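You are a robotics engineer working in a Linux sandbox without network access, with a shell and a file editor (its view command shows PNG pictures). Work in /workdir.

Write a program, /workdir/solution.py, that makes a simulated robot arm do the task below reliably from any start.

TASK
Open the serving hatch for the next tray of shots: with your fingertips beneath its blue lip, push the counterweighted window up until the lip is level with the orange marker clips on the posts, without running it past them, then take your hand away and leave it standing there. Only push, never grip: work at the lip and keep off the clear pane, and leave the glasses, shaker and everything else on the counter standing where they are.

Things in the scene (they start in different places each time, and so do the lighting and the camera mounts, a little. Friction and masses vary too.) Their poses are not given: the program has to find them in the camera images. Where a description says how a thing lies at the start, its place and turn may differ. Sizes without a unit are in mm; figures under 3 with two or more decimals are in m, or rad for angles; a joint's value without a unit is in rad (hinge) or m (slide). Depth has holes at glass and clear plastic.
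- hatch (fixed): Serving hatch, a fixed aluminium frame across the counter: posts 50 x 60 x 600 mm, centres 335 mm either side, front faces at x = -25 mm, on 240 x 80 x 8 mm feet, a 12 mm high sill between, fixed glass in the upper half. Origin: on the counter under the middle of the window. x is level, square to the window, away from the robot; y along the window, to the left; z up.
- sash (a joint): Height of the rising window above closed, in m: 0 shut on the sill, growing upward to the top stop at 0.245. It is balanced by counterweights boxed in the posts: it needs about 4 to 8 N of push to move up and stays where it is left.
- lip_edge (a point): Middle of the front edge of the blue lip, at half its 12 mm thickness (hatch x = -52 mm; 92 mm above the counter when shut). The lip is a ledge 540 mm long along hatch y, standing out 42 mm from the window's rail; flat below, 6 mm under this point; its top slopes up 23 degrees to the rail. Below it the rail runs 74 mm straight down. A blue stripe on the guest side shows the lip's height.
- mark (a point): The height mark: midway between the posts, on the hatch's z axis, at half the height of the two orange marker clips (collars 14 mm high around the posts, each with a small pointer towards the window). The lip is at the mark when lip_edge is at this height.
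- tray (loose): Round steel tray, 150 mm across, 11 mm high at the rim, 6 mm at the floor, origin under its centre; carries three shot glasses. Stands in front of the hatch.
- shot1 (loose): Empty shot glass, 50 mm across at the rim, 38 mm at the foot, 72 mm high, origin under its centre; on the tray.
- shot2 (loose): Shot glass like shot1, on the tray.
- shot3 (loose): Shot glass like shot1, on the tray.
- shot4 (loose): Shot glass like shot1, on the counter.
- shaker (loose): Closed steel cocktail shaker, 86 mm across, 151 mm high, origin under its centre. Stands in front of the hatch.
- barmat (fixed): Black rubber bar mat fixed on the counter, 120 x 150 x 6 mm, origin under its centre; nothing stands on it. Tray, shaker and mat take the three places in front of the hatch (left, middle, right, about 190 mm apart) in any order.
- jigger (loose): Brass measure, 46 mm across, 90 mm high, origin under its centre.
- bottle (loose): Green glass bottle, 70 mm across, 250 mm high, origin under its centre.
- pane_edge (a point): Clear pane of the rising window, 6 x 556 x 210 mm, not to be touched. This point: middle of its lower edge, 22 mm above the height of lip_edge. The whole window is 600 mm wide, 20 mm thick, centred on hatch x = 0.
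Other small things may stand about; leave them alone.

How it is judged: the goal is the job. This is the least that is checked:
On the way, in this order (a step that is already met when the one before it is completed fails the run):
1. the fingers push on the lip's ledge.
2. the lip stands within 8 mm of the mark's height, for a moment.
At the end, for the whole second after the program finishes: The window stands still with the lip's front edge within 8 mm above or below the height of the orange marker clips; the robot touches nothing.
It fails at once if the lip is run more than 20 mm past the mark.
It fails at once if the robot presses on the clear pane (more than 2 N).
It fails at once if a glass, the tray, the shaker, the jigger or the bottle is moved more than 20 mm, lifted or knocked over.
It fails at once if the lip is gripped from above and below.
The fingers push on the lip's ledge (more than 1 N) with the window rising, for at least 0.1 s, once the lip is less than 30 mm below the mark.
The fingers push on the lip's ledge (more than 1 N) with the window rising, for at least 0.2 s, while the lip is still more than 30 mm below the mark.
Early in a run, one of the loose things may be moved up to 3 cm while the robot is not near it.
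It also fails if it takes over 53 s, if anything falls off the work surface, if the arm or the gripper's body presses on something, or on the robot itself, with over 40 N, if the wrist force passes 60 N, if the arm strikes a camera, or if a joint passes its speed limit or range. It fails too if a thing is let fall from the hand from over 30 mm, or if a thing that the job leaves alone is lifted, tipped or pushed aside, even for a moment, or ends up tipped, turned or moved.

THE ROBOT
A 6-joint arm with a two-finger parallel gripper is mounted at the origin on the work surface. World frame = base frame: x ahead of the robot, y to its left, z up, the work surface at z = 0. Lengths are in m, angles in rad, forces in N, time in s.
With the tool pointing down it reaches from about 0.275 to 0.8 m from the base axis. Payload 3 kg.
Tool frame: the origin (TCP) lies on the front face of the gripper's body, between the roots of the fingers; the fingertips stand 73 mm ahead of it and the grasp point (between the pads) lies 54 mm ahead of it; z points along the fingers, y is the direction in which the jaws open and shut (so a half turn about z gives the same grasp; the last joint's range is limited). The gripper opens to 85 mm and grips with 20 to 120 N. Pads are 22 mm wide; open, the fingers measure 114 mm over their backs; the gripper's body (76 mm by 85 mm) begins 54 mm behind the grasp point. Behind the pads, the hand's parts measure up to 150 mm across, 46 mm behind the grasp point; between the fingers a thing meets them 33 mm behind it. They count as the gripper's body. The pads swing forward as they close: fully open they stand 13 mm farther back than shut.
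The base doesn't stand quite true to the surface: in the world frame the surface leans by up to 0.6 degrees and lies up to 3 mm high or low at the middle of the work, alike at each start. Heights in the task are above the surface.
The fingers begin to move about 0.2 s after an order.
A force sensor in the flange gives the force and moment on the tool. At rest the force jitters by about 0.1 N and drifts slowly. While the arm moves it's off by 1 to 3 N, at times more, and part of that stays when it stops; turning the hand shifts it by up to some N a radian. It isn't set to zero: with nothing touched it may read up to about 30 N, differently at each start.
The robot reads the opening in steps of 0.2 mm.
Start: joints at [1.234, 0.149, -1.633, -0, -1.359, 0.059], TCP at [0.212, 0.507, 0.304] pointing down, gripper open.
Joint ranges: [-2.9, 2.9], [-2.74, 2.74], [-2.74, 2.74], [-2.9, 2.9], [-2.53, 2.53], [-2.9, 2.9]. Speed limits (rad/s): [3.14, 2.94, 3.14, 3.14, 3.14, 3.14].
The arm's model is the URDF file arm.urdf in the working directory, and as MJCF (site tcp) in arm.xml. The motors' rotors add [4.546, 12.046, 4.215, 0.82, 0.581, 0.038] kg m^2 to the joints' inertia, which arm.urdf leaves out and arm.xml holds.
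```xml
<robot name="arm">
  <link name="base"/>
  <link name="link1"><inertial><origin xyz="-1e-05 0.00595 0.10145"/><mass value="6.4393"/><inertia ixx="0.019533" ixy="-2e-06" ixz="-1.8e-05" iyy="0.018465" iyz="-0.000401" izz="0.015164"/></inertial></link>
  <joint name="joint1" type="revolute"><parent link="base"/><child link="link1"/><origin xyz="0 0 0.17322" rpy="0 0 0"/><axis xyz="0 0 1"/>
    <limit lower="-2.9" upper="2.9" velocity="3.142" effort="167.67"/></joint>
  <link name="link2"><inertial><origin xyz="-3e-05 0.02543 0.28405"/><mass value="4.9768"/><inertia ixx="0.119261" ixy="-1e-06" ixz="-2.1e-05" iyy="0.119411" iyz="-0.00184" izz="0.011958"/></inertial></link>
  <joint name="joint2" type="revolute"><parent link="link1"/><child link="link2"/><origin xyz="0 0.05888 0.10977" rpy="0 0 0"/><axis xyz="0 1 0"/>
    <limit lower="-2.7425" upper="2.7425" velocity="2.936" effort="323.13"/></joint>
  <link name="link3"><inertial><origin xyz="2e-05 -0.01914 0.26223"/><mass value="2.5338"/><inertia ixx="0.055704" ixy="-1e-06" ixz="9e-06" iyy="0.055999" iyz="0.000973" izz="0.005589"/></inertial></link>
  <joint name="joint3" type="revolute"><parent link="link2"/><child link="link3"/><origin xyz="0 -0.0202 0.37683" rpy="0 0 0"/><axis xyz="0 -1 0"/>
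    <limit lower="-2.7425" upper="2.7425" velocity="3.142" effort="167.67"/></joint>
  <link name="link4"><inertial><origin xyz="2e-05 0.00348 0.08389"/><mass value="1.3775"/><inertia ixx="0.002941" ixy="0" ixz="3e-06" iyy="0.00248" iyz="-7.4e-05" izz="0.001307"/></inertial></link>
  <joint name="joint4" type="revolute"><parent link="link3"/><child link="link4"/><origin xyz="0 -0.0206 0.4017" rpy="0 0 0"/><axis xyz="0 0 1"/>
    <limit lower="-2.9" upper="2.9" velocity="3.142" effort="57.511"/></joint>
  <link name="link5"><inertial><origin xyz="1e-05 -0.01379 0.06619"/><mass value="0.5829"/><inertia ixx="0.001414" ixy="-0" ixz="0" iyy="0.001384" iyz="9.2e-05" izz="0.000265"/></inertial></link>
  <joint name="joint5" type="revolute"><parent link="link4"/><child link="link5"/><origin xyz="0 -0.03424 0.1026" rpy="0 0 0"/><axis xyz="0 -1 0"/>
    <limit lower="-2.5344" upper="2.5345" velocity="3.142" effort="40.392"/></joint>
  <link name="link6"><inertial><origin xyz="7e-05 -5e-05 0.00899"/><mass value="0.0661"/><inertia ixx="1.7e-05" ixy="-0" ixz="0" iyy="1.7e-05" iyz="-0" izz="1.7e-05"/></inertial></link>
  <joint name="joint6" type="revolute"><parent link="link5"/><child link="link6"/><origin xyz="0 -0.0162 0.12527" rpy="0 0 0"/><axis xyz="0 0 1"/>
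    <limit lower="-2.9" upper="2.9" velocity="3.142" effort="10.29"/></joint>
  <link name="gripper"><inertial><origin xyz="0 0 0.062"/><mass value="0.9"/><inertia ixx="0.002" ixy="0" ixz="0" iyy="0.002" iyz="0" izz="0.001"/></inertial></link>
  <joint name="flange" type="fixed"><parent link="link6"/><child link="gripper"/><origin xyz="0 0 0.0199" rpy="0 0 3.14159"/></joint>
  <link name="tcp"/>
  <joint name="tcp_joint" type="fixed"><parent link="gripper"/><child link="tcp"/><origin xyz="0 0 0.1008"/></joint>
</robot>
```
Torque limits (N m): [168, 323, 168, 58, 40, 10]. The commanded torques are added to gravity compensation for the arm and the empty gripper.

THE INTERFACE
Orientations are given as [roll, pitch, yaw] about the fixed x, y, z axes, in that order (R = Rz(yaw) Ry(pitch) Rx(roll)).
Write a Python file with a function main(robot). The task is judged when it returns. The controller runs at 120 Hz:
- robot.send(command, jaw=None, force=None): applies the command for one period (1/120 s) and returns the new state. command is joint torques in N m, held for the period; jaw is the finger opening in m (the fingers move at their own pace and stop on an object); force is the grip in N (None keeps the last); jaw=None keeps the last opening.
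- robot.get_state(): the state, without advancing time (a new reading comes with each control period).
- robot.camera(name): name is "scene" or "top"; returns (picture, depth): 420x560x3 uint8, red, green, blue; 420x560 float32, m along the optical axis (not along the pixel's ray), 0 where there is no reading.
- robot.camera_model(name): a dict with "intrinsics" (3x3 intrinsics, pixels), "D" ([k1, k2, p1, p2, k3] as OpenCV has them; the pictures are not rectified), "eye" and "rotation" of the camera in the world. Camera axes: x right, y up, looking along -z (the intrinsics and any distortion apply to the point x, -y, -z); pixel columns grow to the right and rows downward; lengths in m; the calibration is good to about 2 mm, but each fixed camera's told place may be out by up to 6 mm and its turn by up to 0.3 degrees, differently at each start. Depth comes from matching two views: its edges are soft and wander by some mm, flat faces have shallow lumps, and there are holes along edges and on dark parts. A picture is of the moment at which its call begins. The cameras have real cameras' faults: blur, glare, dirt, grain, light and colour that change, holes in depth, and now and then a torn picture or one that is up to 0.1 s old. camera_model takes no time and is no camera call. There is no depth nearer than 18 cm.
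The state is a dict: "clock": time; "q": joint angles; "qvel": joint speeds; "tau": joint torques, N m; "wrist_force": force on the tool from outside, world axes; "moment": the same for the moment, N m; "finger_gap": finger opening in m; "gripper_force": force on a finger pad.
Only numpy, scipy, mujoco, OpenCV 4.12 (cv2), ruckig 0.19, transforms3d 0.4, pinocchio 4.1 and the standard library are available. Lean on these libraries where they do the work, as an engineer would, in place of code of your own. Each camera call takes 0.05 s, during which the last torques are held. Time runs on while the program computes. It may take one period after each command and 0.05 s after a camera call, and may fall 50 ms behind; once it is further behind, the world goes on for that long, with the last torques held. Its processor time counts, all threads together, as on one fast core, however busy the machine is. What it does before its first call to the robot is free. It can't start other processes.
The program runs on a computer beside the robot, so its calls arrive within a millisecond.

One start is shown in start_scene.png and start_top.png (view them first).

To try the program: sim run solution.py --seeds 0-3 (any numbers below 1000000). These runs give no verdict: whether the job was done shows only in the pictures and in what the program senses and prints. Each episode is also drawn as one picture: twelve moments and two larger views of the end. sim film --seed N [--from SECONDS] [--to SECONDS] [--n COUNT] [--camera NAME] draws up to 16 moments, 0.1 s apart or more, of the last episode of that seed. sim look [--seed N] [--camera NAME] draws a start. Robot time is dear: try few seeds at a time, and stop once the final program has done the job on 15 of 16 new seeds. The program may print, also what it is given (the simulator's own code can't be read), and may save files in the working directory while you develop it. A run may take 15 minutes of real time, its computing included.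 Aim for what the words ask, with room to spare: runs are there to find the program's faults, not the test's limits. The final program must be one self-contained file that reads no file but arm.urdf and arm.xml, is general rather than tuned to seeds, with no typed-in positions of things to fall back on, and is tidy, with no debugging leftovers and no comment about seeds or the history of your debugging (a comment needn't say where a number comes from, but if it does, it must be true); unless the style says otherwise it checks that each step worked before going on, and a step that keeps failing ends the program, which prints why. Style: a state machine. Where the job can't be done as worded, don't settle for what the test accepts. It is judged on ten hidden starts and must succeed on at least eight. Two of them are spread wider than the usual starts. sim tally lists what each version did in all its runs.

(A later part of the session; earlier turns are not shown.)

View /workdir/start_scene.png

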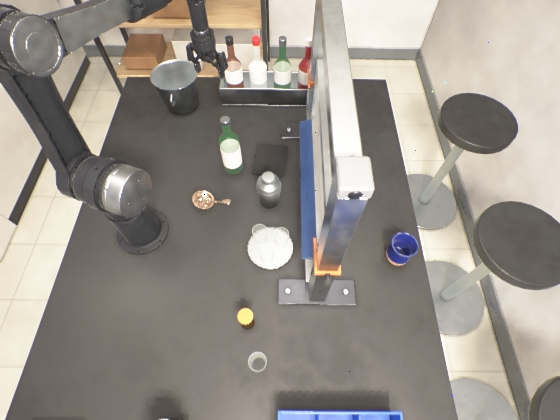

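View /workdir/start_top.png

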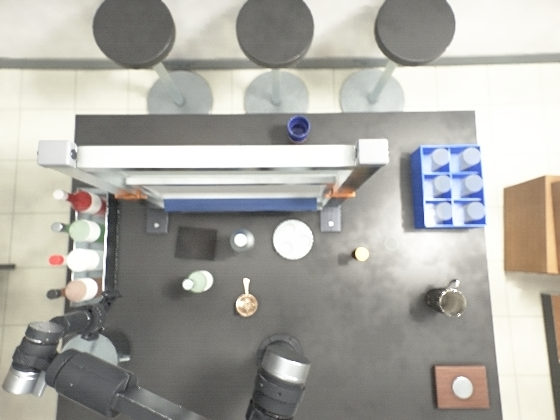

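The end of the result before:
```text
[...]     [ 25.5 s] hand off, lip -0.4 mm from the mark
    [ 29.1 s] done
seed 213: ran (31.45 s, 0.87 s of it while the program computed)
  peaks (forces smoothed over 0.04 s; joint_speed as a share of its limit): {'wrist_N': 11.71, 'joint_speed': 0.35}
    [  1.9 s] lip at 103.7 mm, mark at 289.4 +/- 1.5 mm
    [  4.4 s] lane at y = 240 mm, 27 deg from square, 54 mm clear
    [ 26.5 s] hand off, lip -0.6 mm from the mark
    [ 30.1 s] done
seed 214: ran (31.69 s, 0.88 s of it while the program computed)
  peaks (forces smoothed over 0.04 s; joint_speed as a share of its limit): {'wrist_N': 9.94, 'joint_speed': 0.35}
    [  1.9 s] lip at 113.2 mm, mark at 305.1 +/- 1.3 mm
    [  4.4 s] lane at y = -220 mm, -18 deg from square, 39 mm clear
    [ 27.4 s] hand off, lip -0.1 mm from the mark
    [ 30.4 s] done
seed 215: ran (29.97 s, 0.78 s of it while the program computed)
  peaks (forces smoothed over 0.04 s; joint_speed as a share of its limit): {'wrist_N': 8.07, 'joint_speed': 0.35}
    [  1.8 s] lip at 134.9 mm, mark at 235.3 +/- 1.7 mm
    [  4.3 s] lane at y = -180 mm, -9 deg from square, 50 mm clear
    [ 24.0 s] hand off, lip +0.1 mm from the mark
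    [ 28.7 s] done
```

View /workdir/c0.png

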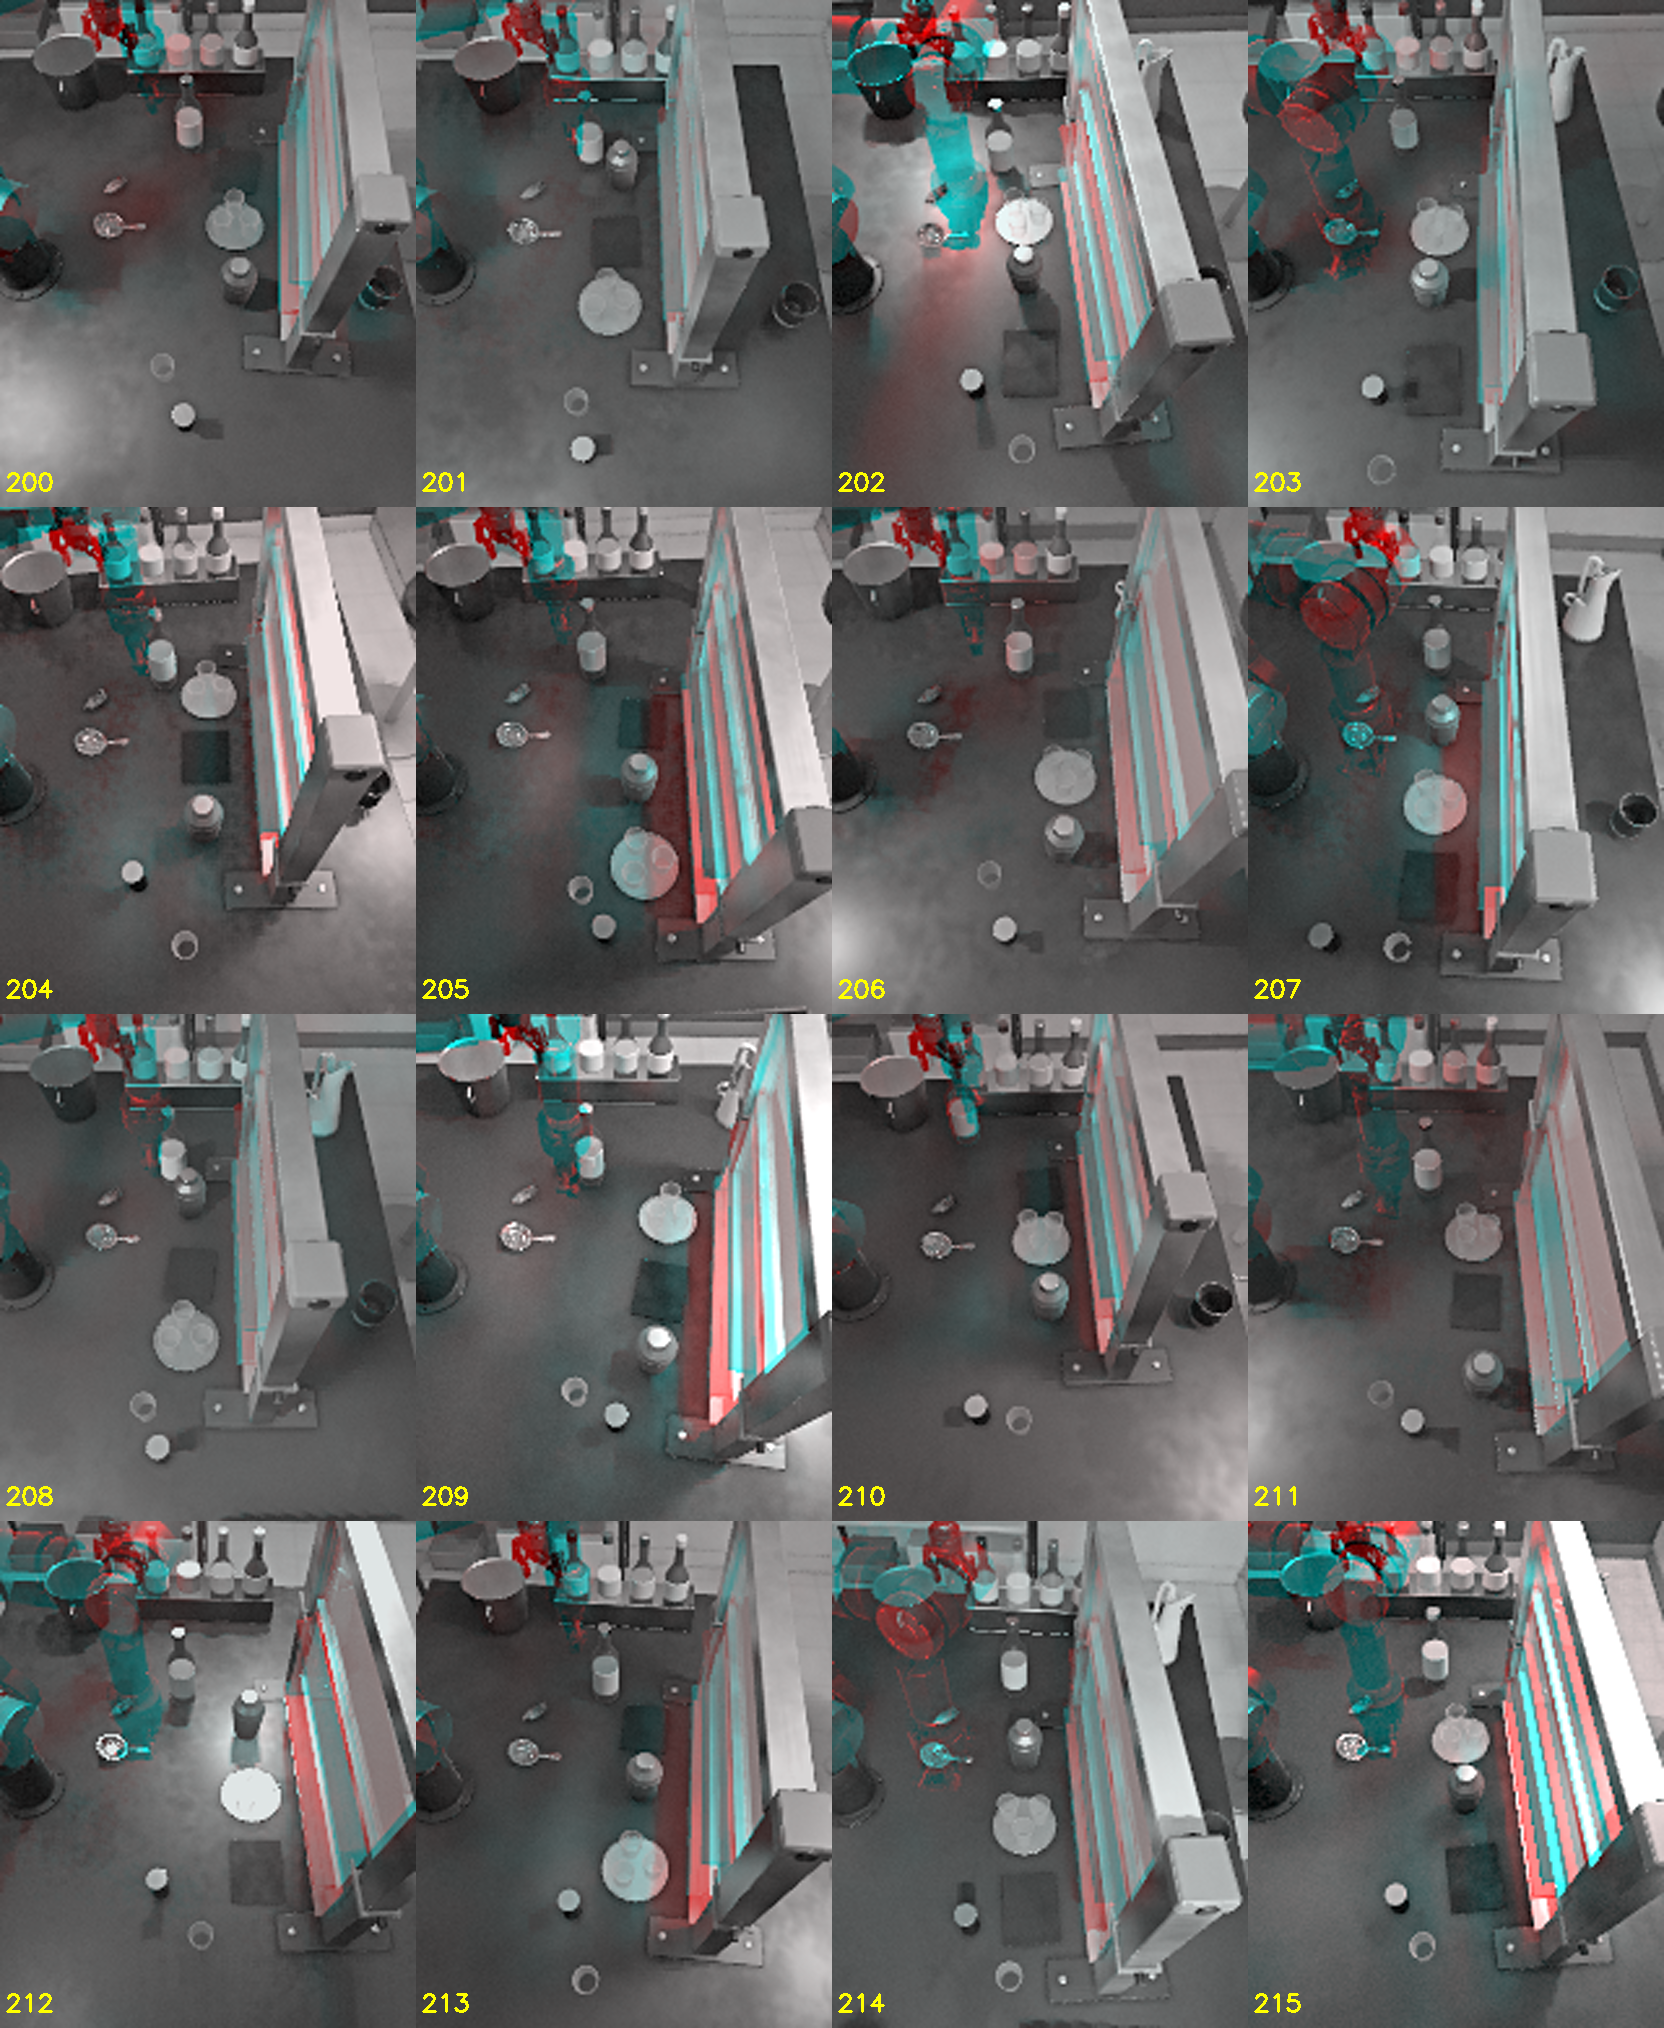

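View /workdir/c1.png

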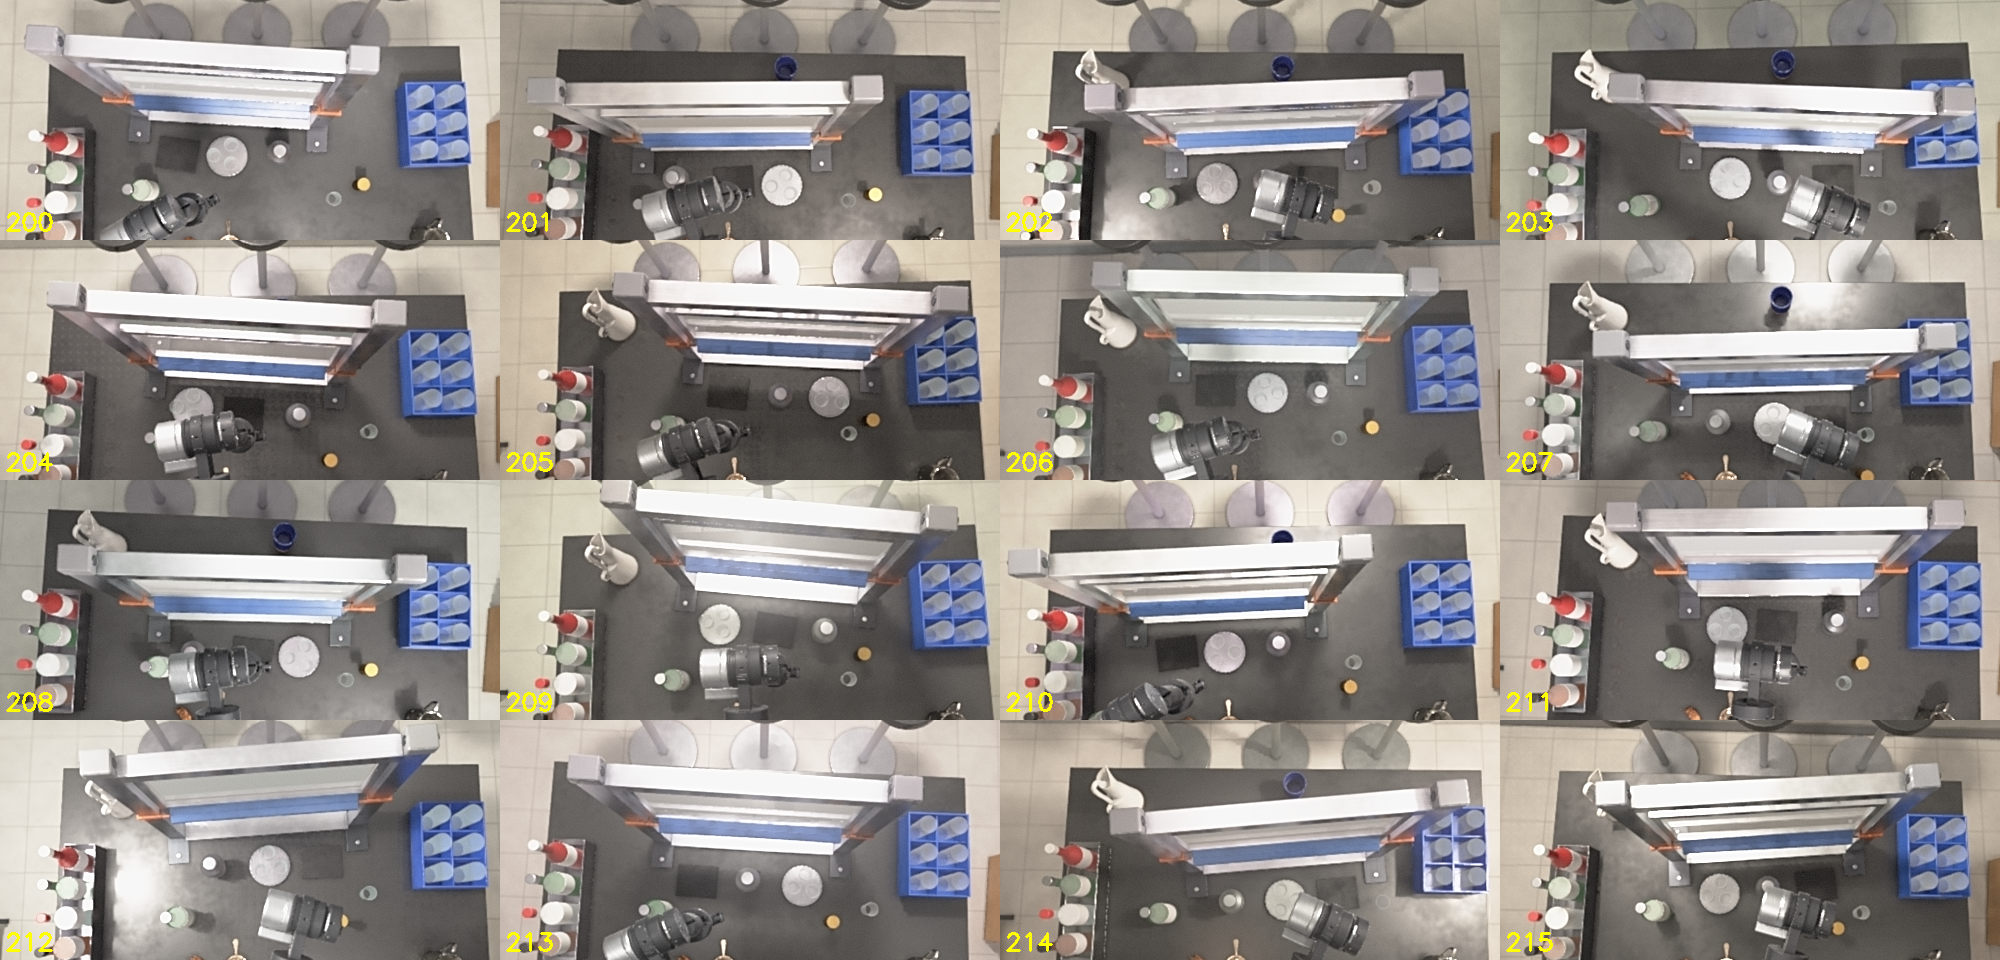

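```bash
cd /workdir; sim tally | tail -30; rm -rf a.py p.py v.py dbg.py dev2.py l1 l2 l3 l4 c0.png c1.png h1.png h3.png m_*.png z_*.png o0.png o1.png ob*.png r.png __pycache__; mkdir -p dev; mv cap.py chk.py clip.py dev.py fm.py lg.py lib.py off.py off0.py syn.py syn2.py data dev/; ls; grep -n -i "seed\|open(" solution.py
```

```text
version 1, cap.py: 2 runs, on seeds 0-1; peak wrist force 0 N, highest fall 0 mm, largest shift of a thing to be left alone 0 mm
version 2, cap.py: 10 runs, on seeds 2-11; peak wrist force 0 N, highest fall 0 mm, largest shift of a thing to be left alone 0 mm
version 3, dev.py: 2 runs, on seeds 5,8; peak wrist force 26 N, highest fall 0 mm, largest shift of a thing to be left alone 0 mm
version 4, dev.py: 1 runs, on seeds 5; peak wrist force 25 N, highest fall 0 mm, largest shift of a thing to be left alone 0 mm
version 5, dev.py: 8 runs, on seeds 5,20-22,30-33; peak wrist force 14 N, highest fall 0 mm, largest shift of a thing to be left alone 0 mm
version 6, cap.py: 24 runs, on seeds 100-123; peak wrist force 0 N, highest fall 0 mm, largest shift of a thing to be left alone 0 mm
version 7, dev2.py: 1 runs, on seeds 116; peak wrist force 1 N, highest fall 0 mm, largest shift of a thing to be left alone 0 mm
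version 8, dev2.py: 2 runs, on seeds 118,122; peak wrist force 11 N, highest fall 0 mm, largest shift of a thing to be left alone 0 mm
version 9, solution.py as it stands: 16 runs, on seeds 200-215; peak wrist force 14 N, highest fall 0 mm, largest shift of a thing to be left alone 12 mm
arm.urdf
arm.xml
dev
pics
solution.py
start_scene.png
start_top.png
131:    def solve(self, position, axes, seed):
132:        """Joint angles near the seed that put the fingertips at the given pose."""
133:        q = np.array(seed, float)
147:    def trace(self, poses, seed):
151:            path.append(self.solve(position, axes, path[-1] if path else seed))
```

```bash
cd /workdir; sim tally --help; for s in $(seq 200 215); do sim film --seed $s --from 0 --to 60 --n 2 --camera top; done; python3 -c "
import cv2,glob
for f in sorted(glob.glob('pics/part_*_20[01].png')): print(f,cv2.imread(f).shape)"
```

```text
usage: sim tally [-h] [program]

positional arguments:
  program

options:
  -h, --help  show this help message and exit
picture: /workdir/pics/part_1_200.png
picture: /workdir/pics/part_2_201.png
picture: /workdir/pics/part_3_202.png
picture: /workdir/pics/part_4_203.png
picture: /workdir/pics/part_5_204.png
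picture: /workdir/pics/part_6_205.png
picture: /workdir/pics/part_7_206.png
picture: /workdir/pics/part_8_207.png
picture: /workdir/pics/part_9_208.png
picture: /workdir/pics/part_10_209.png
picture: /workdir/pics/part_11_210.png
picture: /workdir/pics/part_12_211.png
picture: /workdir/pics/part_13_212.png
picture: /workdir/pics/part_14_213.png
picture: /workdir/pics/part_15_214.png
picture: /workdir/pics/part_16_215.png
pics/part_1_200.png (450, 1200, 3)
pics/part_2_201.png (450, 1200, 3)
```

```bash
cd /workdir; cat > dev/fm2.py <<'E'
import cv2,glob,numpy as np
T=[]
for s in range(200,216):
    im=cv2.imread(glob.glob(f'pics/part_*_{s}.png')[0]); a=im[:,:600]; b=im[:,600:]
    g=lambda x:(lambda y:np.clip(y/np.median(y)*110,0,255))(x.astype('f4').mean(2))
    t=np.dstack([g(a),g(a),g(b)]).astype('u1')[80:,30:560]; t=cv2.resize(t,None,fx=1.7,fy=1.7,interpolation=cv2.INTER_CUBIC); cv2.putText(t,str(s),(5,30),0,.9,(0,255,255),2); T.append(t)
for k in range(3):
    X=T[6*k:6*k+6]; cv2.imwrite(f'dev/t{k}.png',np.vstack([np.hstack(X[i:i+2]) for i in range(0,len(X),2)]))
E
python3 dev/fm2.py
```

View /workdir/dev/t0.png

View /workdir/dev/t1.png

View /workdir/dev/t2.png

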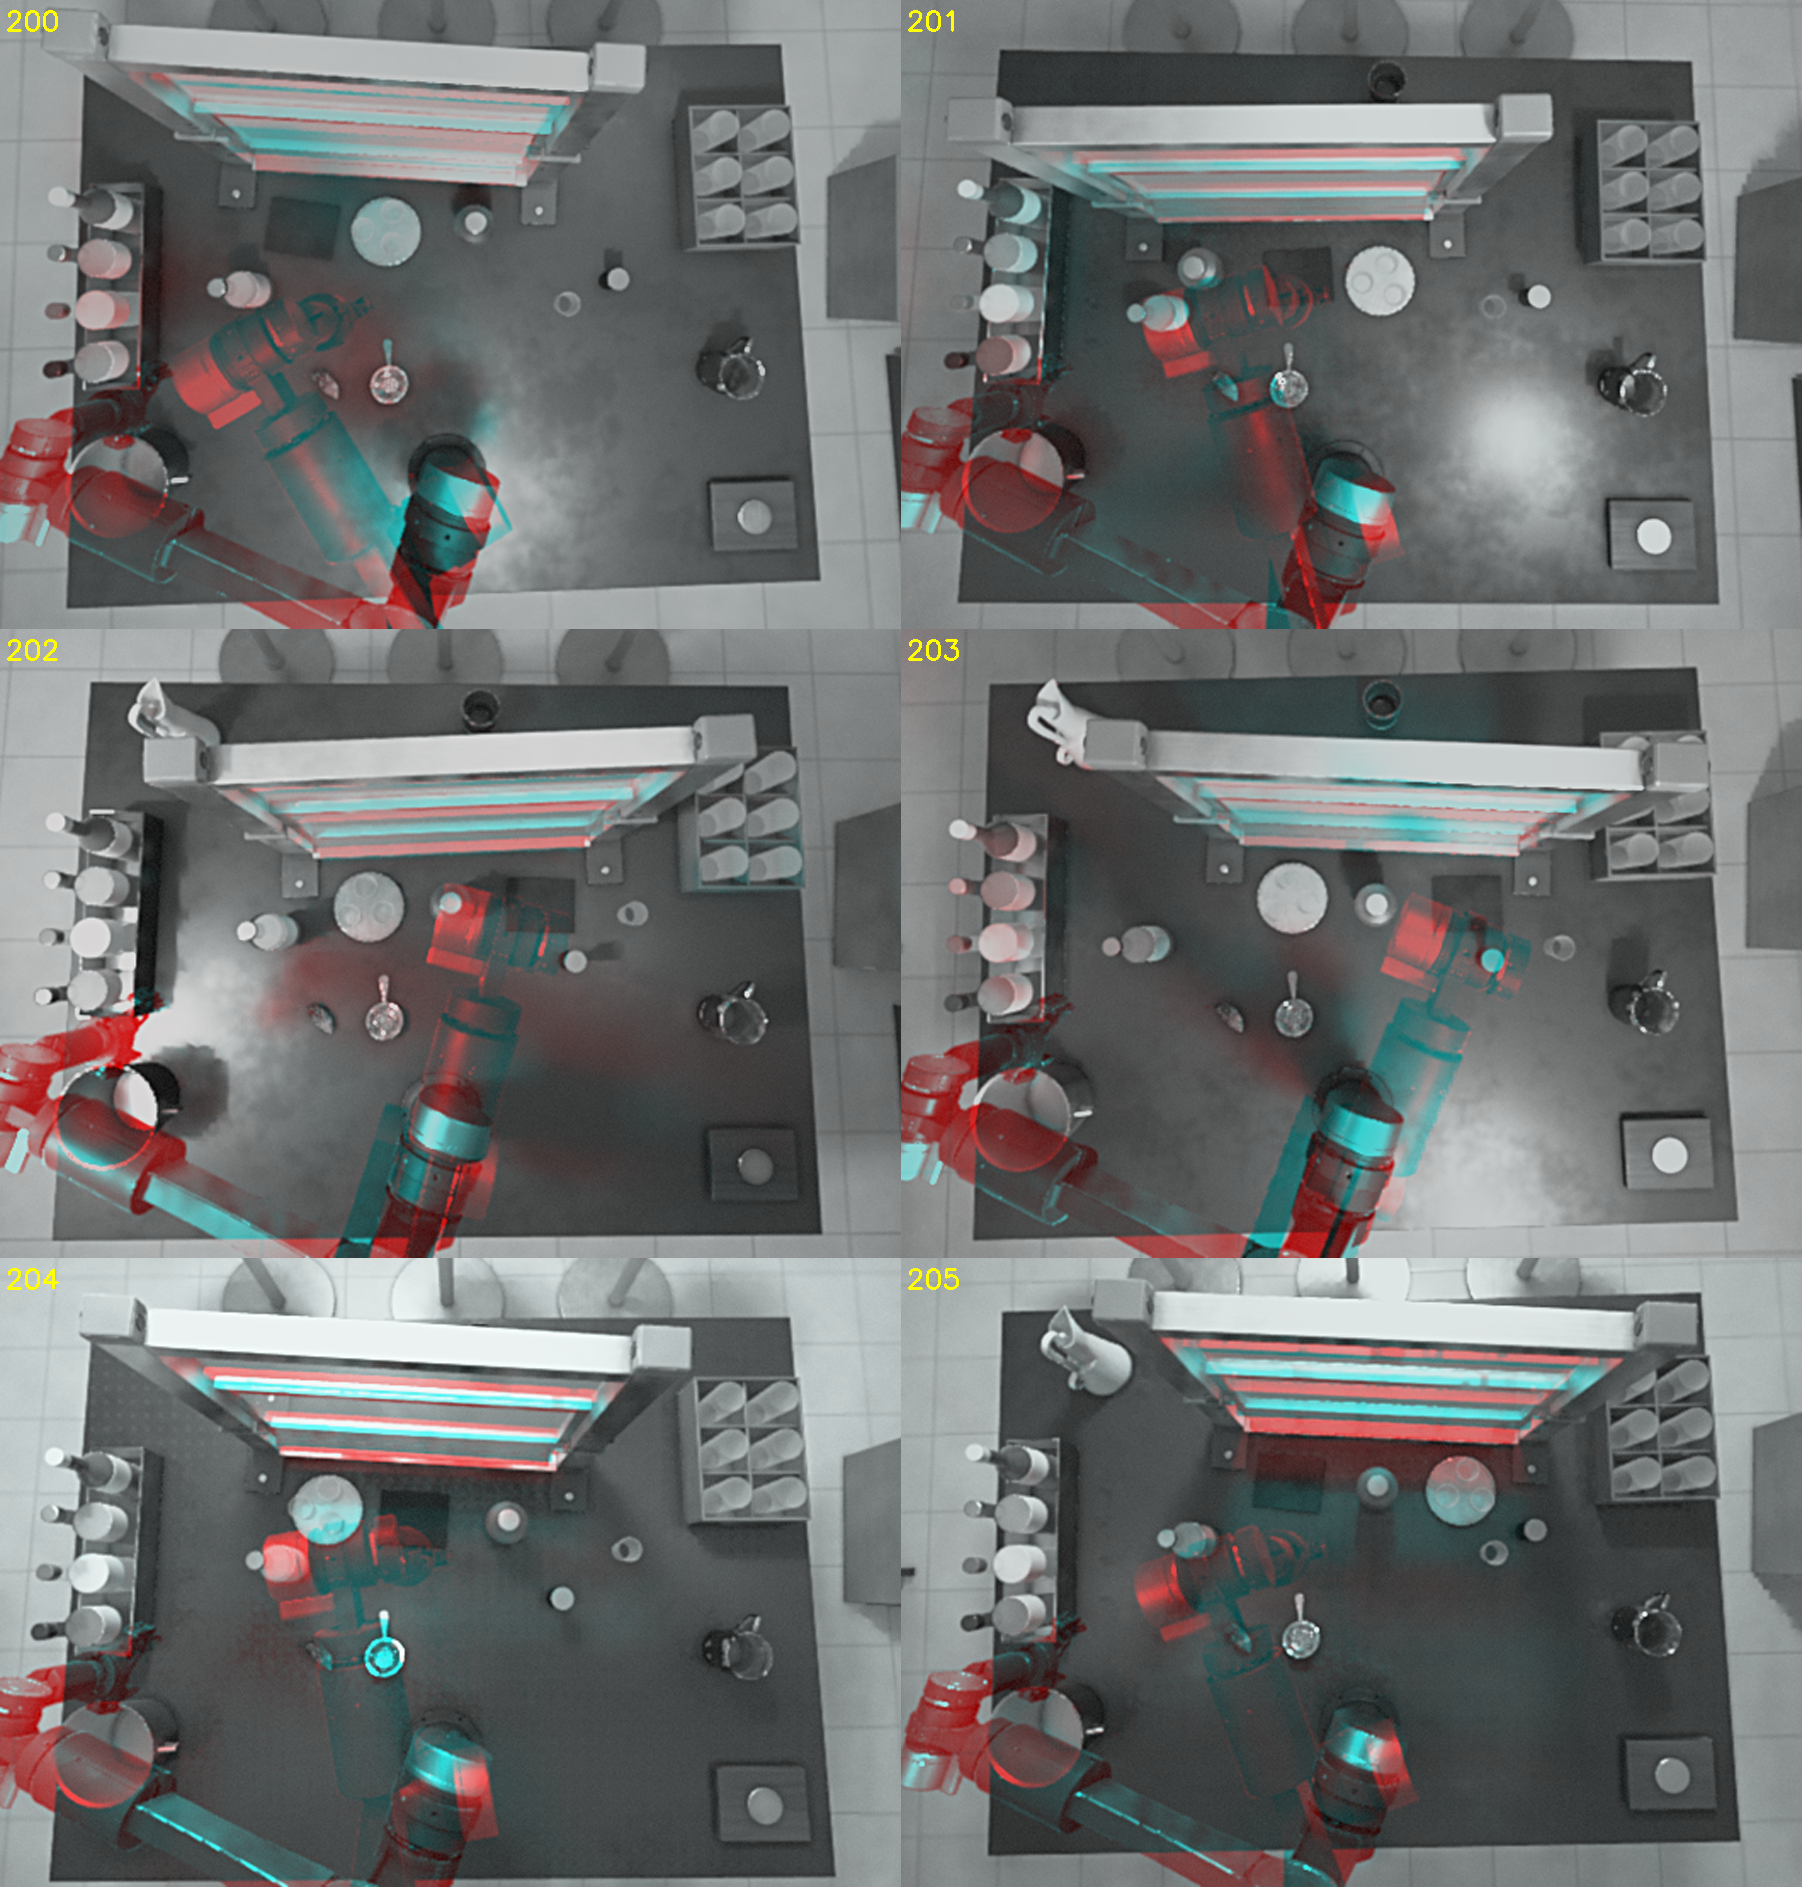

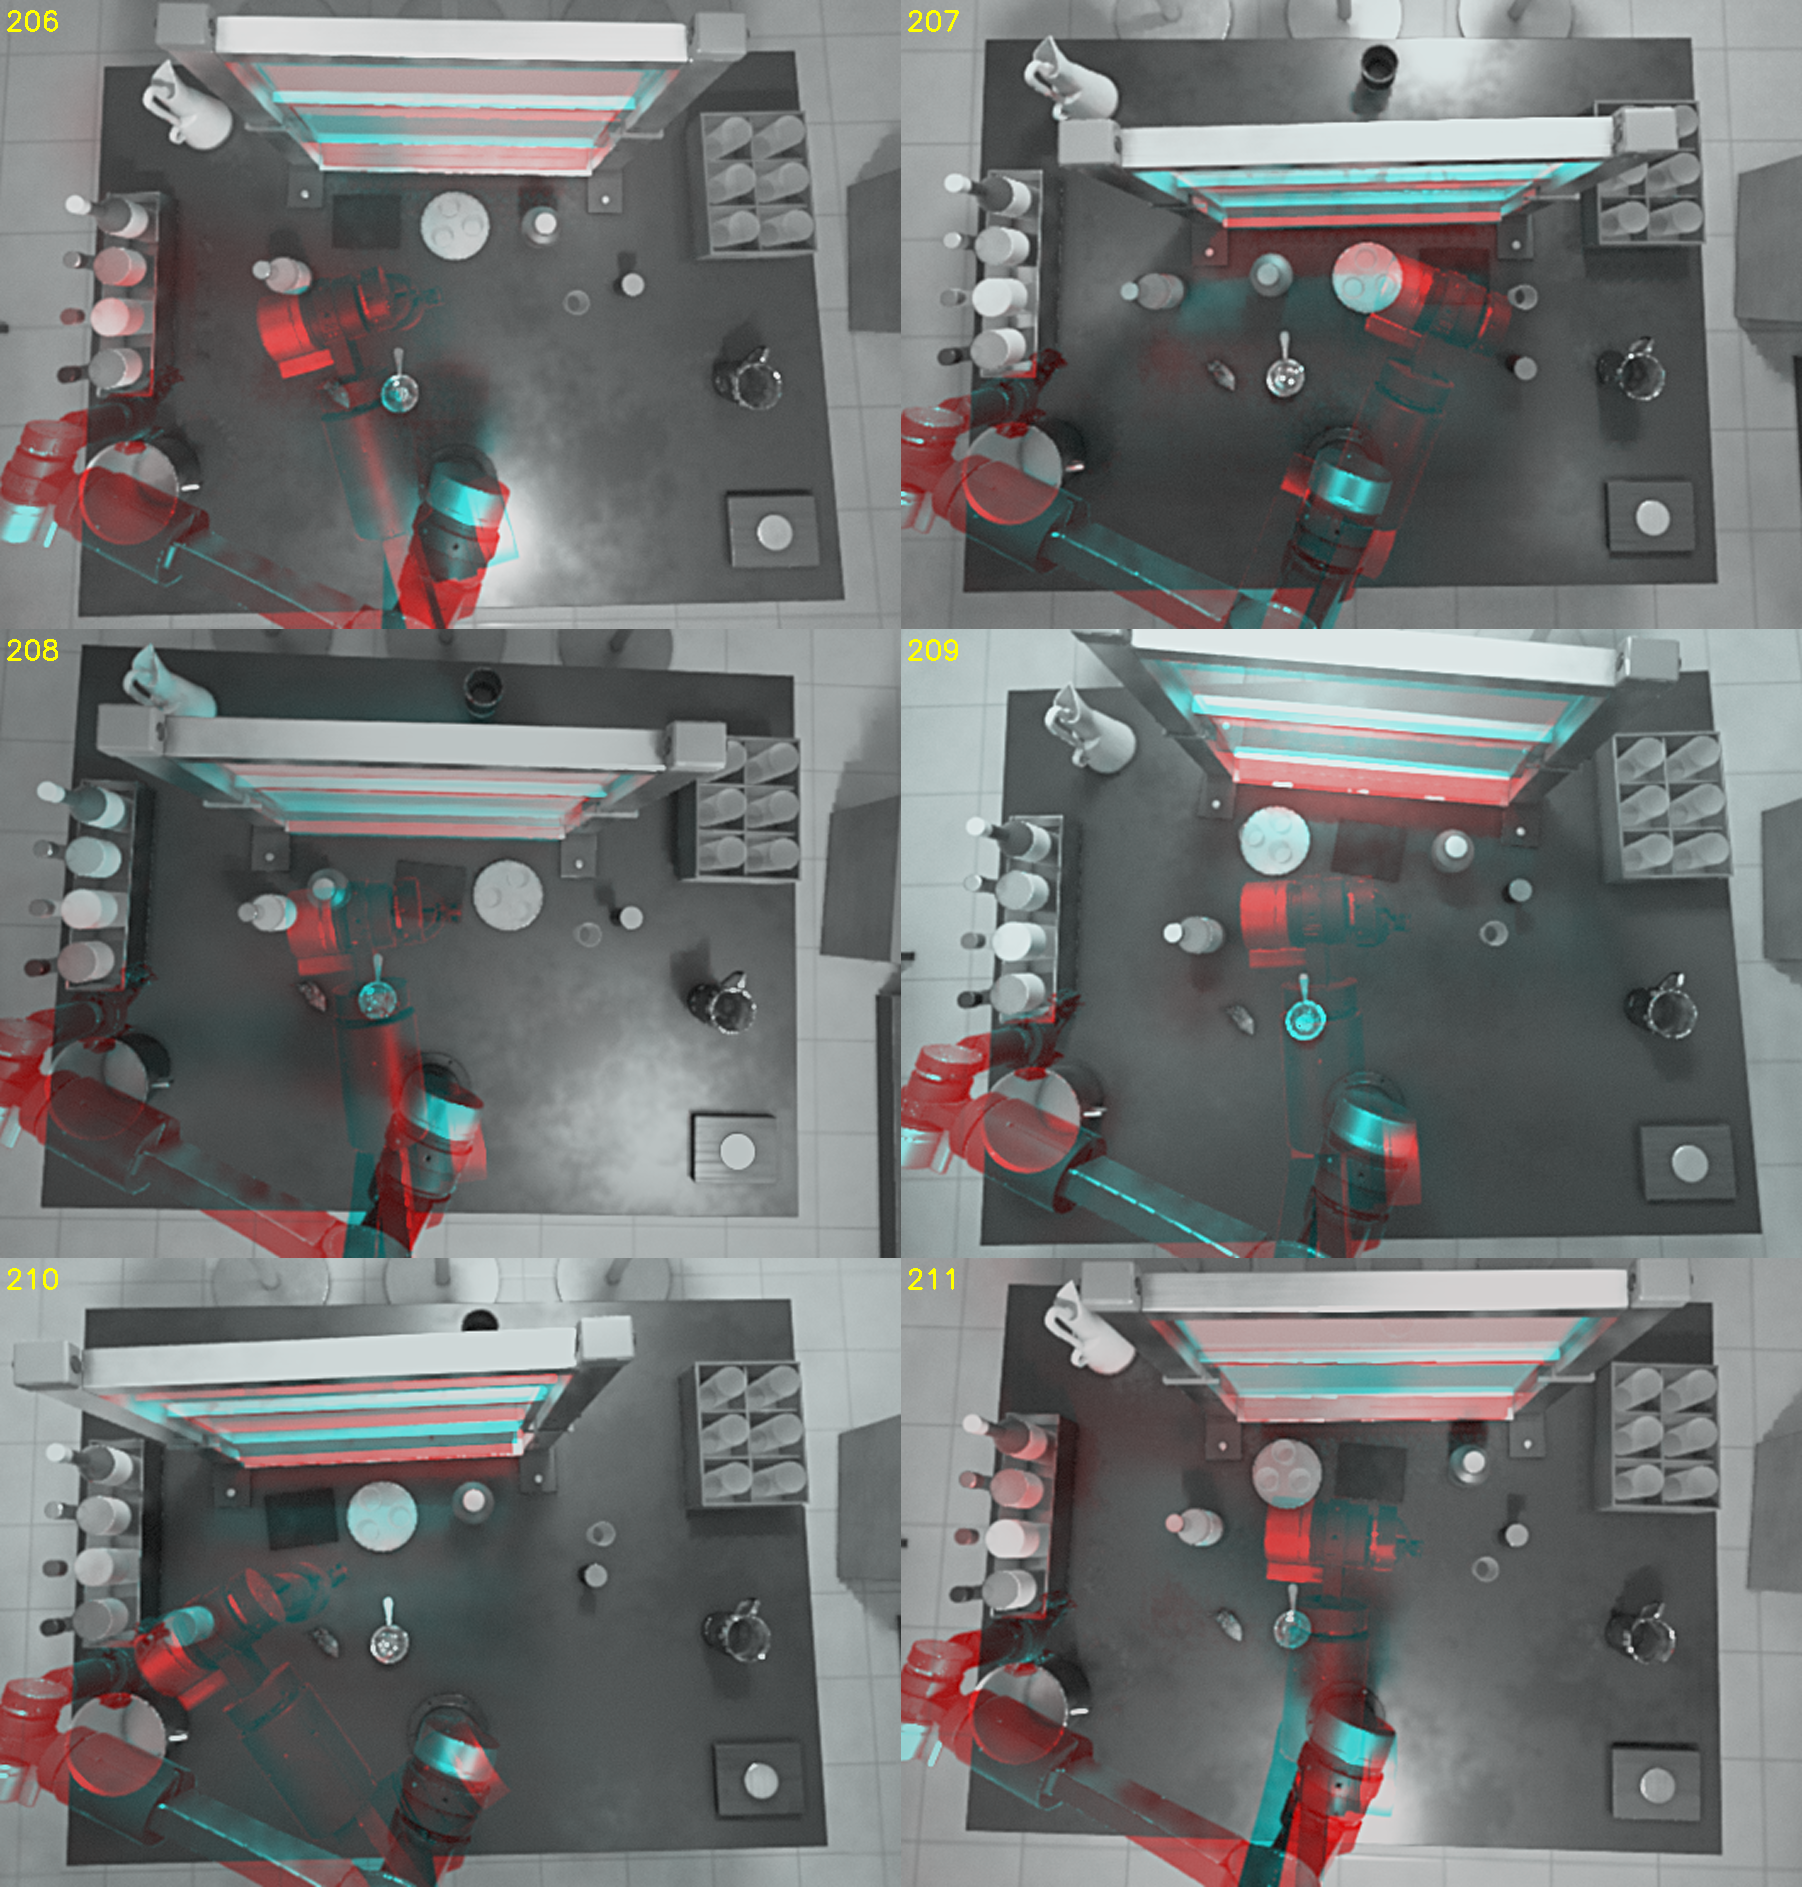

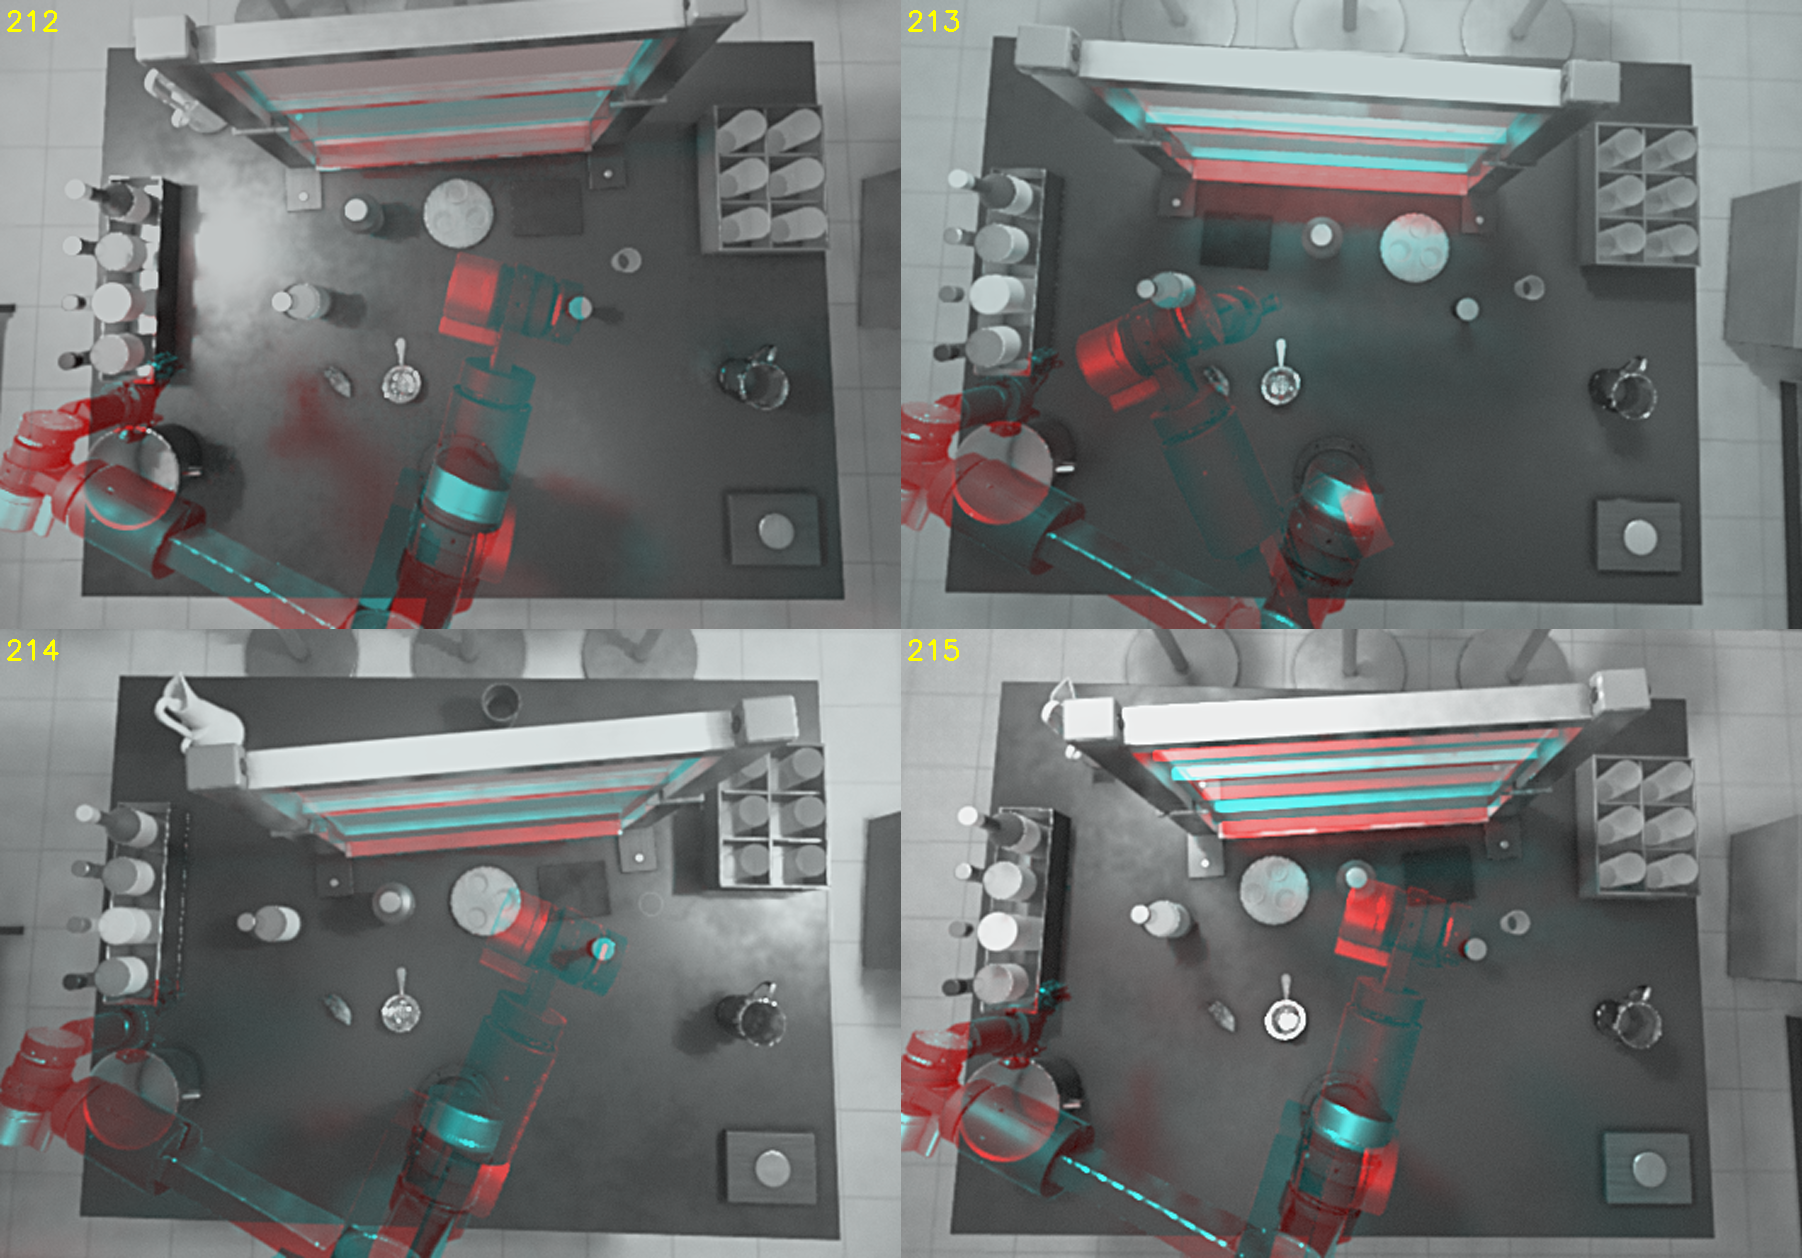

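```bash
cd /workdir; sim film --seed 200 --from 0 --to 1.5 --n 4 --camera scene; sim film --seed 200 --from 0 --to 60 --n 2 --camera scene; sim film --seed 210 --from 0 --to 28 --n 16 --camera scene; python3 - <<'E'
import cv2,glob,os,numpy as np
fs=sorted(glob.glob('pics/part_*_200.png'),key=os.path.getmtime)[-2:]; T=[]
for f in fs:
    im=cv2.imread(f); print(f,im.shape)
    for r in range(im.shape[0]//450):
        for c in range(2): T.append(cv2.resize(im[r*450+210:r*450+340,c*600+350:c*600+480],None,fx=4,fy=4,interpolation=cv2.INTER_CUBIC))
cv2.imwrite('dev/t0.png',np.vstack([np.hstack(T[:3]),np.hstack(T[3:6])]))
E
cp $(ls -t pics/part_*_210.png | head -1) dev/t1.png
```

View /workdir/dev/t0.png

View /workdir/dev/t1.png

```text
picture: /workdir/pics/part_17_200.png
picture: /workdir/pics/part_18_200.png
picture: /workdir/pics/part_19_210.png
pics/part_17_200.png (900, 1200, 3)
pics/part_18_200.png (450, 1200, 3)
```

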